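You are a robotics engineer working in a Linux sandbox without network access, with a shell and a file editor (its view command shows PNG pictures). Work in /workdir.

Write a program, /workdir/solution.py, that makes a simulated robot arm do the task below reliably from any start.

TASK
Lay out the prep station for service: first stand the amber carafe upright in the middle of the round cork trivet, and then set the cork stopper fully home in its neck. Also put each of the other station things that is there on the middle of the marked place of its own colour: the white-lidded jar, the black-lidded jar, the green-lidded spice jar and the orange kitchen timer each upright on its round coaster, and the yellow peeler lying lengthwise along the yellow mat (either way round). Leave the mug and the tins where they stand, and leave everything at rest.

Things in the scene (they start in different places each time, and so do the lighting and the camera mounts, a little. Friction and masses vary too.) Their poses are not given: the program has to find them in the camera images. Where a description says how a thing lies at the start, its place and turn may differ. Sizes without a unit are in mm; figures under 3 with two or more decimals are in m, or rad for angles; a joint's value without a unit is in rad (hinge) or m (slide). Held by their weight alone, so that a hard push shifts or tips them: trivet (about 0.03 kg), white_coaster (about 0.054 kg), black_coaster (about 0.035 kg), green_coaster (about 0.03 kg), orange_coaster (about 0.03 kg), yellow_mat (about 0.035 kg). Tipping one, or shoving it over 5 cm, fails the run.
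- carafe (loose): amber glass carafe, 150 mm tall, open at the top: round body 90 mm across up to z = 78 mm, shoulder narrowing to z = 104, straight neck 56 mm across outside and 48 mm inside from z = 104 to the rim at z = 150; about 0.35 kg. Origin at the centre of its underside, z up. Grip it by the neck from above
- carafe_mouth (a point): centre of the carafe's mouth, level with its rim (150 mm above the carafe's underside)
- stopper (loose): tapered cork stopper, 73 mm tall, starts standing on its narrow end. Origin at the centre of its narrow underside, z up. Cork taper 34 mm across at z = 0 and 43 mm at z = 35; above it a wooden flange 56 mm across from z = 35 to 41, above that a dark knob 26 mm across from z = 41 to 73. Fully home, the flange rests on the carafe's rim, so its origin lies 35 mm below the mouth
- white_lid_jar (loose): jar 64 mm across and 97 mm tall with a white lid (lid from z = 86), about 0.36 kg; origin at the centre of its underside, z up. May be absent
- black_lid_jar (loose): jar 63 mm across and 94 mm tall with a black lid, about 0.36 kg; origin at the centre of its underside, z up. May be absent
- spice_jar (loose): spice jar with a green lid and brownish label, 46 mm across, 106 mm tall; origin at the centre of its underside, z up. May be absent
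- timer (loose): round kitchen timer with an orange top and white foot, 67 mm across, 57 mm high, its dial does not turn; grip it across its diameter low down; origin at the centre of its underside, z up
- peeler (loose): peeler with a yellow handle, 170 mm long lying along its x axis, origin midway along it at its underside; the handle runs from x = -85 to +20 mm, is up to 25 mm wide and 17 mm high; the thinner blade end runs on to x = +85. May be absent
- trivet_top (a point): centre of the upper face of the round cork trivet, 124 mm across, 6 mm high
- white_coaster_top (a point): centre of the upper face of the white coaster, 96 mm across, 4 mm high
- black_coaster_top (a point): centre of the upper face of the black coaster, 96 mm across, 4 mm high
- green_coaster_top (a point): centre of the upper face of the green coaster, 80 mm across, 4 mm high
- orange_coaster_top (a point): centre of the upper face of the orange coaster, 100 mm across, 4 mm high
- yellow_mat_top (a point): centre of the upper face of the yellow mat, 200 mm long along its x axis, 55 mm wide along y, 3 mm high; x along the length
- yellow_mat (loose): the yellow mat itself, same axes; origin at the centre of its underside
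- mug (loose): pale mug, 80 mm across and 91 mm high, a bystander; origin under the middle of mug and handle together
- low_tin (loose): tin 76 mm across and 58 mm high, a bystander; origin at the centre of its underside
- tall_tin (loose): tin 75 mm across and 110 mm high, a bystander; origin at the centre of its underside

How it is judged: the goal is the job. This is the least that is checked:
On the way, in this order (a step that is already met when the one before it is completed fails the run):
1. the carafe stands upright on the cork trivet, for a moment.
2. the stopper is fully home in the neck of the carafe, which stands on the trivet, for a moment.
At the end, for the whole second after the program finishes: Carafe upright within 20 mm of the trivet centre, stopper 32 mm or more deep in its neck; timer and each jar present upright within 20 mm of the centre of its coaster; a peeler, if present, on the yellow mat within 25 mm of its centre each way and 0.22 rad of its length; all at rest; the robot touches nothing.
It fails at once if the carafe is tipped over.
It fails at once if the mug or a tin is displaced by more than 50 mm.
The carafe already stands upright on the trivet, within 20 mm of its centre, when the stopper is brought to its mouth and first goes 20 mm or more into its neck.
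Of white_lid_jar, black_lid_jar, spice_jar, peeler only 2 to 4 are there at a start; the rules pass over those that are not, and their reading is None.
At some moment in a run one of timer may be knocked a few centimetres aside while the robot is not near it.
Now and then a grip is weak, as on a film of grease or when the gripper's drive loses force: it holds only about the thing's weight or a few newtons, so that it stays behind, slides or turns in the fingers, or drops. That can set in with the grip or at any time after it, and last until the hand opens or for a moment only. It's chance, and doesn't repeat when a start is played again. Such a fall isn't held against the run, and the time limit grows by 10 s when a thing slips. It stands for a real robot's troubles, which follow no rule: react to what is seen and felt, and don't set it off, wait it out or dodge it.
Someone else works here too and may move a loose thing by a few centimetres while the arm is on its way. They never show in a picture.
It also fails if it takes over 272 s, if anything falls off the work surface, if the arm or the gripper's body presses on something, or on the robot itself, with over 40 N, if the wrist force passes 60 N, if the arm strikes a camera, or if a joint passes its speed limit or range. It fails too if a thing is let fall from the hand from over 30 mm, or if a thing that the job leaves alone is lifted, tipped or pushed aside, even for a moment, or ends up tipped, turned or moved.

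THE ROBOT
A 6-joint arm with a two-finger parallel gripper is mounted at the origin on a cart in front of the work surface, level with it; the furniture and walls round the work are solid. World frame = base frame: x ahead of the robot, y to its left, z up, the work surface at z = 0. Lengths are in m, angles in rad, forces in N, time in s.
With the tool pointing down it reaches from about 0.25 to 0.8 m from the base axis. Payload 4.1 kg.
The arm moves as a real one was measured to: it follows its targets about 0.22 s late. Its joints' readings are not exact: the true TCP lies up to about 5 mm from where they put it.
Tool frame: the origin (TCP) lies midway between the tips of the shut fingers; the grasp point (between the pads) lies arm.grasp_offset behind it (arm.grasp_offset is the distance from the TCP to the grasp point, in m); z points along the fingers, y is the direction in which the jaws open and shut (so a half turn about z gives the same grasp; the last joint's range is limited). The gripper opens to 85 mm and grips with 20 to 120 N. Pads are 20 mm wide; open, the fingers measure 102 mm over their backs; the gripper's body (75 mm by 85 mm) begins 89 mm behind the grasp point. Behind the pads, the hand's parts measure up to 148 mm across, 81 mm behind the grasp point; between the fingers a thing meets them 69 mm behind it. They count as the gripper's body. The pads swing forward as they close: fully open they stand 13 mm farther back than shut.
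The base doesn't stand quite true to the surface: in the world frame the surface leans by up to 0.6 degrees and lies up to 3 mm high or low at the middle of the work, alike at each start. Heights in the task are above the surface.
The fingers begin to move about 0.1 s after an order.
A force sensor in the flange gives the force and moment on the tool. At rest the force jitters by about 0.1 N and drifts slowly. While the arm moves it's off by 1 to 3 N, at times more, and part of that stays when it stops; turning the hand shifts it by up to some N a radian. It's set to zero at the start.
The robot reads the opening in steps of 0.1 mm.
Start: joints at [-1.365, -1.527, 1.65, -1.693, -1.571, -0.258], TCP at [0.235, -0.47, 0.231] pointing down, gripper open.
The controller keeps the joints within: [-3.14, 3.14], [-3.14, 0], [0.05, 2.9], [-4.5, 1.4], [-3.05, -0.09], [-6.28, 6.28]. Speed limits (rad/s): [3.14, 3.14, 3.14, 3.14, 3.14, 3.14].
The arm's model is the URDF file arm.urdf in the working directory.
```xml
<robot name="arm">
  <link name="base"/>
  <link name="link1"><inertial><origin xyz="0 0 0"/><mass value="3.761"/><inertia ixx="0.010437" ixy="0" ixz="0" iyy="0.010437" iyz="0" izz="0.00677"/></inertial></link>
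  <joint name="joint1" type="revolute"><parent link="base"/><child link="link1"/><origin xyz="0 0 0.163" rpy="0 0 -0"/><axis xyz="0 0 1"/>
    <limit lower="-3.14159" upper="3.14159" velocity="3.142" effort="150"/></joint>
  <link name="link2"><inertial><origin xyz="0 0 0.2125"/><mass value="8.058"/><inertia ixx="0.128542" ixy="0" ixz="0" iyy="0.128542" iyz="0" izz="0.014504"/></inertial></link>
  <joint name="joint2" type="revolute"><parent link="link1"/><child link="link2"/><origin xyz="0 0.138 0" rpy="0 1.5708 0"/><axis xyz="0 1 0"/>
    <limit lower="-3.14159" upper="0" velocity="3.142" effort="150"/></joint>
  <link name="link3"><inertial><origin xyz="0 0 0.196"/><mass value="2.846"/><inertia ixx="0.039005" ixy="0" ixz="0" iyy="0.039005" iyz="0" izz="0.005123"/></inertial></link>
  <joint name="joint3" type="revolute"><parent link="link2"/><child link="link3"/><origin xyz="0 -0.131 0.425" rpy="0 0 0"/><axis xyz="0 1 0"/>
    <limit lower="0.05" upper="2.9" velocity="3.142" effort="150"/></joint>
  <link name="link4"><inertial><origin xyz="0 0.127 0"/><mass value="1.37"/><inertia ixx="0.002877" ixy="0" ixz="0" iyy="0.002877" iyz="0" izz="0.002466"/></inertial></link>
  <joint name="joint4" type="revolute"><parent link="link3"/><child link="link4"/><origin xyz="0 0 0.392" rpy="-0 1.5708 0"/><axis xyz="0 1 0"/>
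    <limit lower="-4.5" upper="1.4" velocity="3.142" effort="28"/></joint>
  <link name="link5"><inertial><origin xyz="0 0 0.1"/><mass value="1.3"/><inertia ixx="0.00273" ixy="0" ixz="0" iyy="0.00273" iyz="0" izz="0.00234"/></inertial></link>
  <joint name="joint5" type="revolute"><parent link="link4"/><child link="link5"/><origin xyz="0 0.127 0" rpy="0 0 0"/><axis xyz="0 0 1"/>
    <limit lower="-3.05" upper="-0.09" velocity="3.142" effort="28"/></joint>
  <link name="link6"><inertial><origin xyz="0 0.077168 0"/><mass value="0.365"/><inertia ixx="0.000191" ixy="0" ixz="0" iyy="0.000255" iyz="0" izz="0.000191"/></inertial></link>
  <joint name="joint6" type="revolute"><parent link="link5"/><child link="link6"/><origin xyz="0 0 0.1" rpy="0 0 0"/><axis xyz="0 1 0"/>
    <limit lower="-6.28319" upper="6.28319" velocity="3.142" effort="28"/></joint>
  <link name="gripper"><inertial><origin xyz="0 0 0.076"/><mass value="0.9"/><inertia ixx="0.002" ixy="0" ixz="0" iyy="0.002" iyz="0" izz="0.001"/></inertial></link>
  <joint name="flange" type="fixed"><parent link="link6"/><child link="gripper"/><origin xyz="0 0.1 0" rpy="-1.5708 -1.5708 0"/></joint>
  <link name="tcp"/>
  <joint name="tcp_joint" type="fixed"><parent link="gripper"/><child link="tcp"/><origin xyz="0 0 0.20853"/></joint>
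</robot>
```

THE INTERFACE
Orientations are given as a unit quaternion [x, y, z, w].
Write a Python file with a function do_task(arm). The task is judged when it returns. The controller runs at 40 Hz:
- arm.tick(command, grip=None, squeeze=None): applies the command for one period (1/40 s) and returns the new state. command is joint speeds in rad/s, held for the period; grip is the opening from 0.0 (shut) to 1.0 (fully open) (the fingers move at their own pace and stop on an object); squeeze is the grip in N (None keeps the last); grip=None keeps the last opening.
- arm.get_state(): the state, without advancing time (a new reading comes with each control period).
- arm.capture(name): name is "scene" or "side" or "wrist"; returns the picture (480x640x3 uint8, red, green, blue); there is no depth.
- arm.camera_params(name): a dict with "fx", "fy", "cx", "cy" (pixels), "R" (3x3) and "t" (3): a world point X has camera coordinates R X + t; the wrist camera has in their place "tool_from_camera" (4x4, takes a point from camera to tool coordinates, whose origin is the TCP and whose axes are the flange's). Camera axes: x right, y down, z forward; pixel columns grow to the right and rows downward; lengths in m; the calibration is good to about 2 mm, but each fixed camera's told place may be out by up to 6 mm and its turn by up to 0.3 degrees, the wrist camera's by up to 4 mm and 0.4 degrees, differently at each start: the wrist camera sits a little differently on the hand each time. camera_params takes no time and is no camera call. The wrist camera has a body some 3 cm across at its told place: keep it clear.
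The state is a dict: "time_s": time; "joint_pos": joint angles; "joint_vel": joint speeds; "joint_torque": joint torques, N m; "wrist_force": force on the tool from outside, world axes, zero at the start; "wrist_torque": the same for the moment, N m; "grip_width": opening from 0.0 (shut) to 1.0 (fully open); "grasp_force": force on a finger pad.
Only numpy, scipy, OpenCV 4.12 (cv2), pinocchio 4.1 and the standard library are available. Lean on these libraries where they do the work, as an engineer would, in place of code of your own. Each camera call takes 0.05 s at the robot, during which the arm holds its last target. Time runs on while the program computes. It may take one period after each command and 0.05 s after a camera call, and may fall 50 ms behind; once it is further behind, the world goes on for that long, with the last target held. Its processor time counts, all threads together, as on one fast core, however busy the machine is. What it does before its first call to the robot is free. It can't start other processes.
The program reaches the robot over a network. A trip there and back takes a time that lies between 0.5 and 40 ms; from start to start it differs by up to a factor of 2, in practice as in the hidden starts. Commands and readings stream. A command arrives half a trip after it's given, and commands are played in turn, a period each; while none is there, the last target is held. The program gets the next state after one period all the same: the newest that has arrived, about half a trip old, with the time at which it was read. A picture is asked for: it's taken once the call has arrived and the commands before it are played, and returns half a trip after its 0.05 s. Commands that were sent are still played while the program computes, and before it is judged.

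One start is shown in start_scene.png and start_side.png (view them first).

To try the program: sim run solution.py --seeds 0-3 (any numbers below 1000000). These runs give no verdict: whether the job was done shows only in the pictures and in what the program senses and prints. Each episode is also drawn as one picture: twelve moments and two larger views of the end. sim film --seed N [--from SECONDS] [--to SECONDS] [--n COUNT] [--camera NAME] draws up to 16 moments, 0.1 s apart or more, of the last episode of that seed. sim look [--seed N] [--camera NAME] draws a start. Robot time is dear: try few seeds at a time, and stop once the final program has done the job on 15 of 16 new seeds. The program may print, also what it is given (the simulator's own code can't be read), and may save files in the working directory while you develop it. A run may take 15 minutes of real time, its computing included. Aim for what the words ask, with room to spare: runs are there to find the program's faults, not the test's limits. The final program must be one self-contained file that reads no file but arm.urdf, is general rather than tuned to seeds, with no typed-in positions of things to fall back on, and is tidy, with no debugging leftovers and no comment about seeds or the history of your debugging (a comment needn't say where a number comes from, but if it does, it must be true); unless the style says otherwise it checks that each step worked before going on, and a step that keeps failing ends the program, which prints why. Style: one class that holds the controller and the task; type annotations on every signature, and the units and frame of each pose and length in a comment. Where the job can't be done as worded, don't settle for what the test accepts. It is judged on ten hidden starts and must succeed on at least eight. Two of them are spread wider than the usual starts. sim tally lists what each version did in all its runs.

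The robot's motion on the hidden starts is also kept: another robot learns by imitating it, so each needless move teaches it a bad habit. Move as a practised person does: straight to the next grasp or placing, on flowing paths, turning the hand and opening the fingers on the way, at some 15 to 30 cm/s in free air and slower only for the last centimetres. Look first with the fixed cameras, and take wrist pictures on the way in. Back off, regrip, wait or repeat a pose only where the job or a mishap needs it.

View /workdir/start_scene.png

View /workdir/start_side.png

```bash
cd /workdir; ls -la; sim --help; nproc; python -V; free -g
```

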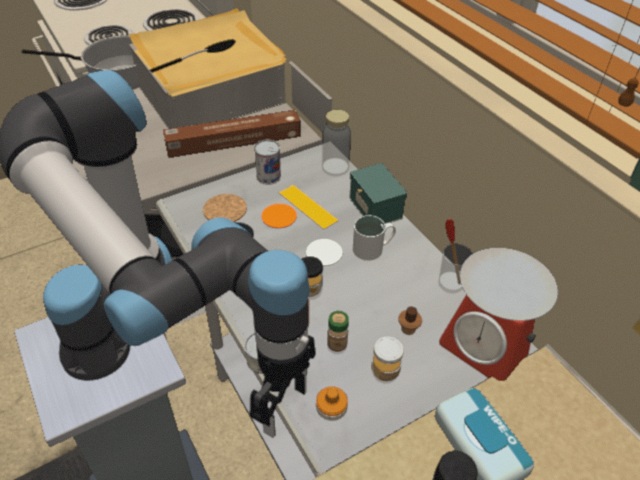

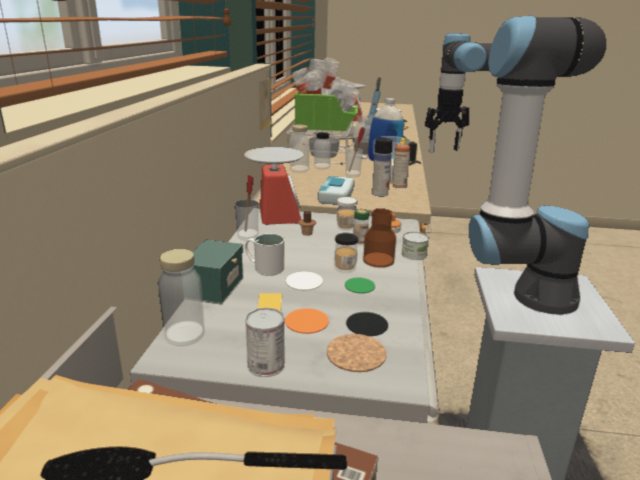

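```text
total 856
drwxr-xr-x  3 agent agent   4096 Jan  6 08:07 .
drwxr-xr-x 23 root  root    4096 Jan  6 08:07 ..
-rw-r--r--  1 agent agent   2854 Jan  1  1970 arm.urdf
drwxr-xr-x  2 agent agent   4096 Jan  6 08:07 pics
-rw-r--r--  1 agent agent 487917 Jan  1  1970 start_scene.png
-rw-r--r--  1 agent agent 367105 Jan  1  1970 start_side.png
usage: sim [-h] {run,look,film,tally} ...

positional arguments:
  {run,look,film,tally}

options:
  -h, --help            show this help message and exit
4
Python 3.13.15
               total        used        free      shared  buff/cache   available
Mem:               7           0           6           0           0           7
Swap:              0           0           0
```

```bash
cd /workdir; for c in run look film tally; do sim $c --help; done; ls pics; cat arm.urdf | head -5; python -c "import cv2,pinocchio,scipy;print(scipy.__version__)"; pip list 2>/dev/null
```

```text
usage: sim run [-h] [--seeds SEEDS] [--film] program

positional arguments:
  program

options:
  -h, --help     show this help message and exit
  --seeds SEEDS
  --film
usage: sim look [-h] [--seed SEED] [--camera CAMERA]

options:
  -h, --help       show this help message and exit
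  --seed SEED
  --camera CAMERA
usage: sim film [-h] [--seed SEED] [--from START] [--to STOP] [--n N]
                [--camera CAMERA]

options:
  -h, --help       show this help message and exit
  --seed SEED
  --from START
  --to STOP
  --n N
  --camera CAMERA
usage: sim tally [-h] [program]

positional arguments:
  program

options:
  -h, --help  show this help message and exit
<robot name="arm">
  <link name="base"/>
  <link name="link1"><inertial><origin xyz="0 0 0"/><mass value="3.761"/><inertia ixx="0.010437" ixy="0" ixz="0" iyy="0.010437" iyz="0" izz="0.00677"/></inertial></link>
  <joint name="joint1" type="revolute"><parent link="base"/><child link="link1"/><origin xyz="0 0 0.163" rpy="0 0 -0"/><axis xyz="0 0 1"/>
    <limit lower="-3.14159" upper="3.14159" velocity="3.142" effort="150"/></joint>
1.16.1
```

```bash
cd /workdir; mkdir -p dev data; cat > dev/probe.py <<'E'
import numpy as np, pickle, time, os, glob
def do_task(arm):
    d={}
    for n in ("scene","side","wrist"):
        d[n]=(arm.capture(n),arm.camera_params(n))
        print(n,d[n][1])
    d['state']=arm.get_state(); print(d['state'],arm.grasp_offset, [a for a in dir(arm) if not a.startswith('_')])
    k=len(glob.glob('data/start_*.pkl'))
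    pickle.dump(d,open(f'data/start_{time.time():.3f}.pkl','wb'))
E
time sim run dev/probe.py --seeds 0-1; ls data pics; time sim look --seed 2; ls pics
```

```text
seed 0: ran (1.46 s)
  peaks (forces smoothed over 0.04 s; joint_speed as a share of its limit): {'wrist_N': 0.02, 'joint_speed': 0.0}
  printed:
    scene {'fx': 613.66731585241, 'fy': 613.66731585241, 'cx': 316.60730734956223, 'cy': 232.62153607151973, 'R': array([[ 0.85545867, -0.51733577, -0.02354073],
           [-0.37804977, -0.59277879, -0.71112002],
           [ 0.35393338,  0.61723335, -0.70267642]]), 't': array([-0.47830951,  0.25069578,  1.40131786])}
    side {'fx': 508.04780082878955, 'fy': 508.04780082878955, 'cx': 323.0215727387017, 'cy': 232.74446425401092, 'R': array([[-0.99566686, -0.09155492, -0.01628494],
           [-0.0193876 ,  0.37564948, -0.926559  ],
           [ 0.09094846, -0.92222837, -0.37579677]]), 't': array([0.53543394, 0.13254069, 1.27888116])}
    wrist {'fx': 497.7620455959191, 'fy': 497.7620455959191, 'cx': 309.2315603787118, 'cy': 233.03329018670016, 'tool_from_camera': array([[-1.04665232e-03, -9.66630857e-01, -2.56171214e-01,
             7.67011024e-02],
           [ 9.99998672e-01, -6.91666183e-04, -1.47582956e-03,
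            -2.36092069e-02],
           [ 1.24939743e-03, -2.56172418e-01,  9.66630297e-01,
            -1.89515772e-01],
           [ 0.00000000e+00,  0.00000000e+00,  0.00000000e+00,
             1.00000000e+00]])}
    {'time_s': 0.1583, 'joint_pos': array([-1.365096, -1.527096,  1.649616, -1.6932  , -1.5708  , -0.258108]), 'joint_vel': array([-0.00095179,  0.00243735, -0.00197792,  0.00012676, -0.00028092,
           -0.00075   ]), 'joint_torque': array([-1.01984133e-01, -2.48249006e+01, -2.30565389e+01, -2.51680536e+00,
           -1.57831092e-02,  3.52824199e-02]), 'wrist_force': array([-0.10595706,  0.07953167, -0.14295921]), 'wrist_torque': array([-0.00849395, -0.00079095,  0.00270386]), 'grasp_force': 0.0, 'grip_width': 0.999344262295082} 0.0188 ['PlanningError', 'camera_params', 'capture', 'get_state', 'grasp_offset', 'tick']
seed 1: ran (1.46 s)
  peaks (forces smoothed over 0.04 s; joint_speed as a share of its limit): {'wrist_N': 0.02, 'joint_speed': 0.0}
  printed:
    scene {'fx': 613.66731585241, 'fy': 613.66731585241, 'cx': 316.60730734956223, 'cy': 232.62153607151973, 'R': array([[ 0.8591364 , -0.51174456, -0.00146745],
           [-0.35876046, -0.600251  , -0.71483541],
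           [ 0.36493229,  0.61466759, -0.6992912 ]]), 't': array([-0.50285065,  0.26644125,  1.37961701])}
    side {'fx': 508.04780082878955, 'fy': 508.04780082878955, 'cx': 323.0215727387017, 'cy': 232.74446425401092, 'R': array([[-0.99708858, -0.07546696, -0.01091348],
           [-0.01973476,  0.39364696, -0.91904984],
           [ 0.07365395, -0.91615873, -0.39399021]]), 't': array([0.53186422, 0.12668423, 1.30248784])}
    wrist {'fx': 497.7620455959191, 'fy': 497.7620455959191, 'cx': 309.2315603787118, 'cy': 233.03329018670016, 'tool_from_camera': array([[-1.04665232e-03, -9.66630857e-01, -2.56171214e-01,
             7.67006799e-02],
           [ 9.99998672e-01, -6.91666183e-04, -1.47582956e-03,
            -2.36052391e-02],
           [ 1.24939743e-03, -2.56172418e-01,  9.66630297e-01,
            -1.89513901e-01],
           [ 0.00000000e+00,  0.00000000e+00,  0.00000000e+00,
             1.00000000e+00]])}
    {'time_s': 0.1583, 'joint_pos': array([-1.365096, -1.527108,  1.649604, -1.6932  , -1.5708  , -0.258096]), 'joint_vel': array([-0.00023116,  0.00011785,  0.00137148,  0.00257815,  0.00063636,
            0.00077682]), 'joint_torque': array([-1.03322501e-01, -2.49360253e+01, -2.30240779e+01, -2.52334301e+00,
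            7.00620483e-02, -1.95556132e-02]), 'wrist_force': array([ 0.02520393,  0.12155245, -0.06955059]), 'wrist_torque': array([-0.00191132, -0.00377669,  0.00106622]), 'grasp_force': 0.0, 'grip_width': 0.999344262295082} 0.0188 ['PlanningError', 'camera_params', 'capture', 'get_state', 'grasp_offset', 'tick']
2 run
data:
start_1799222887.795.pkl
start_1799222887.807.pkl

pics:
picture: /workdir/pics/look_1.png
look_1.png

real	0m6.514s
user	0m0.027s
sys	0m0.004s

real	0m2.848s
user	0m0.030s
sys	0m0.004s
```

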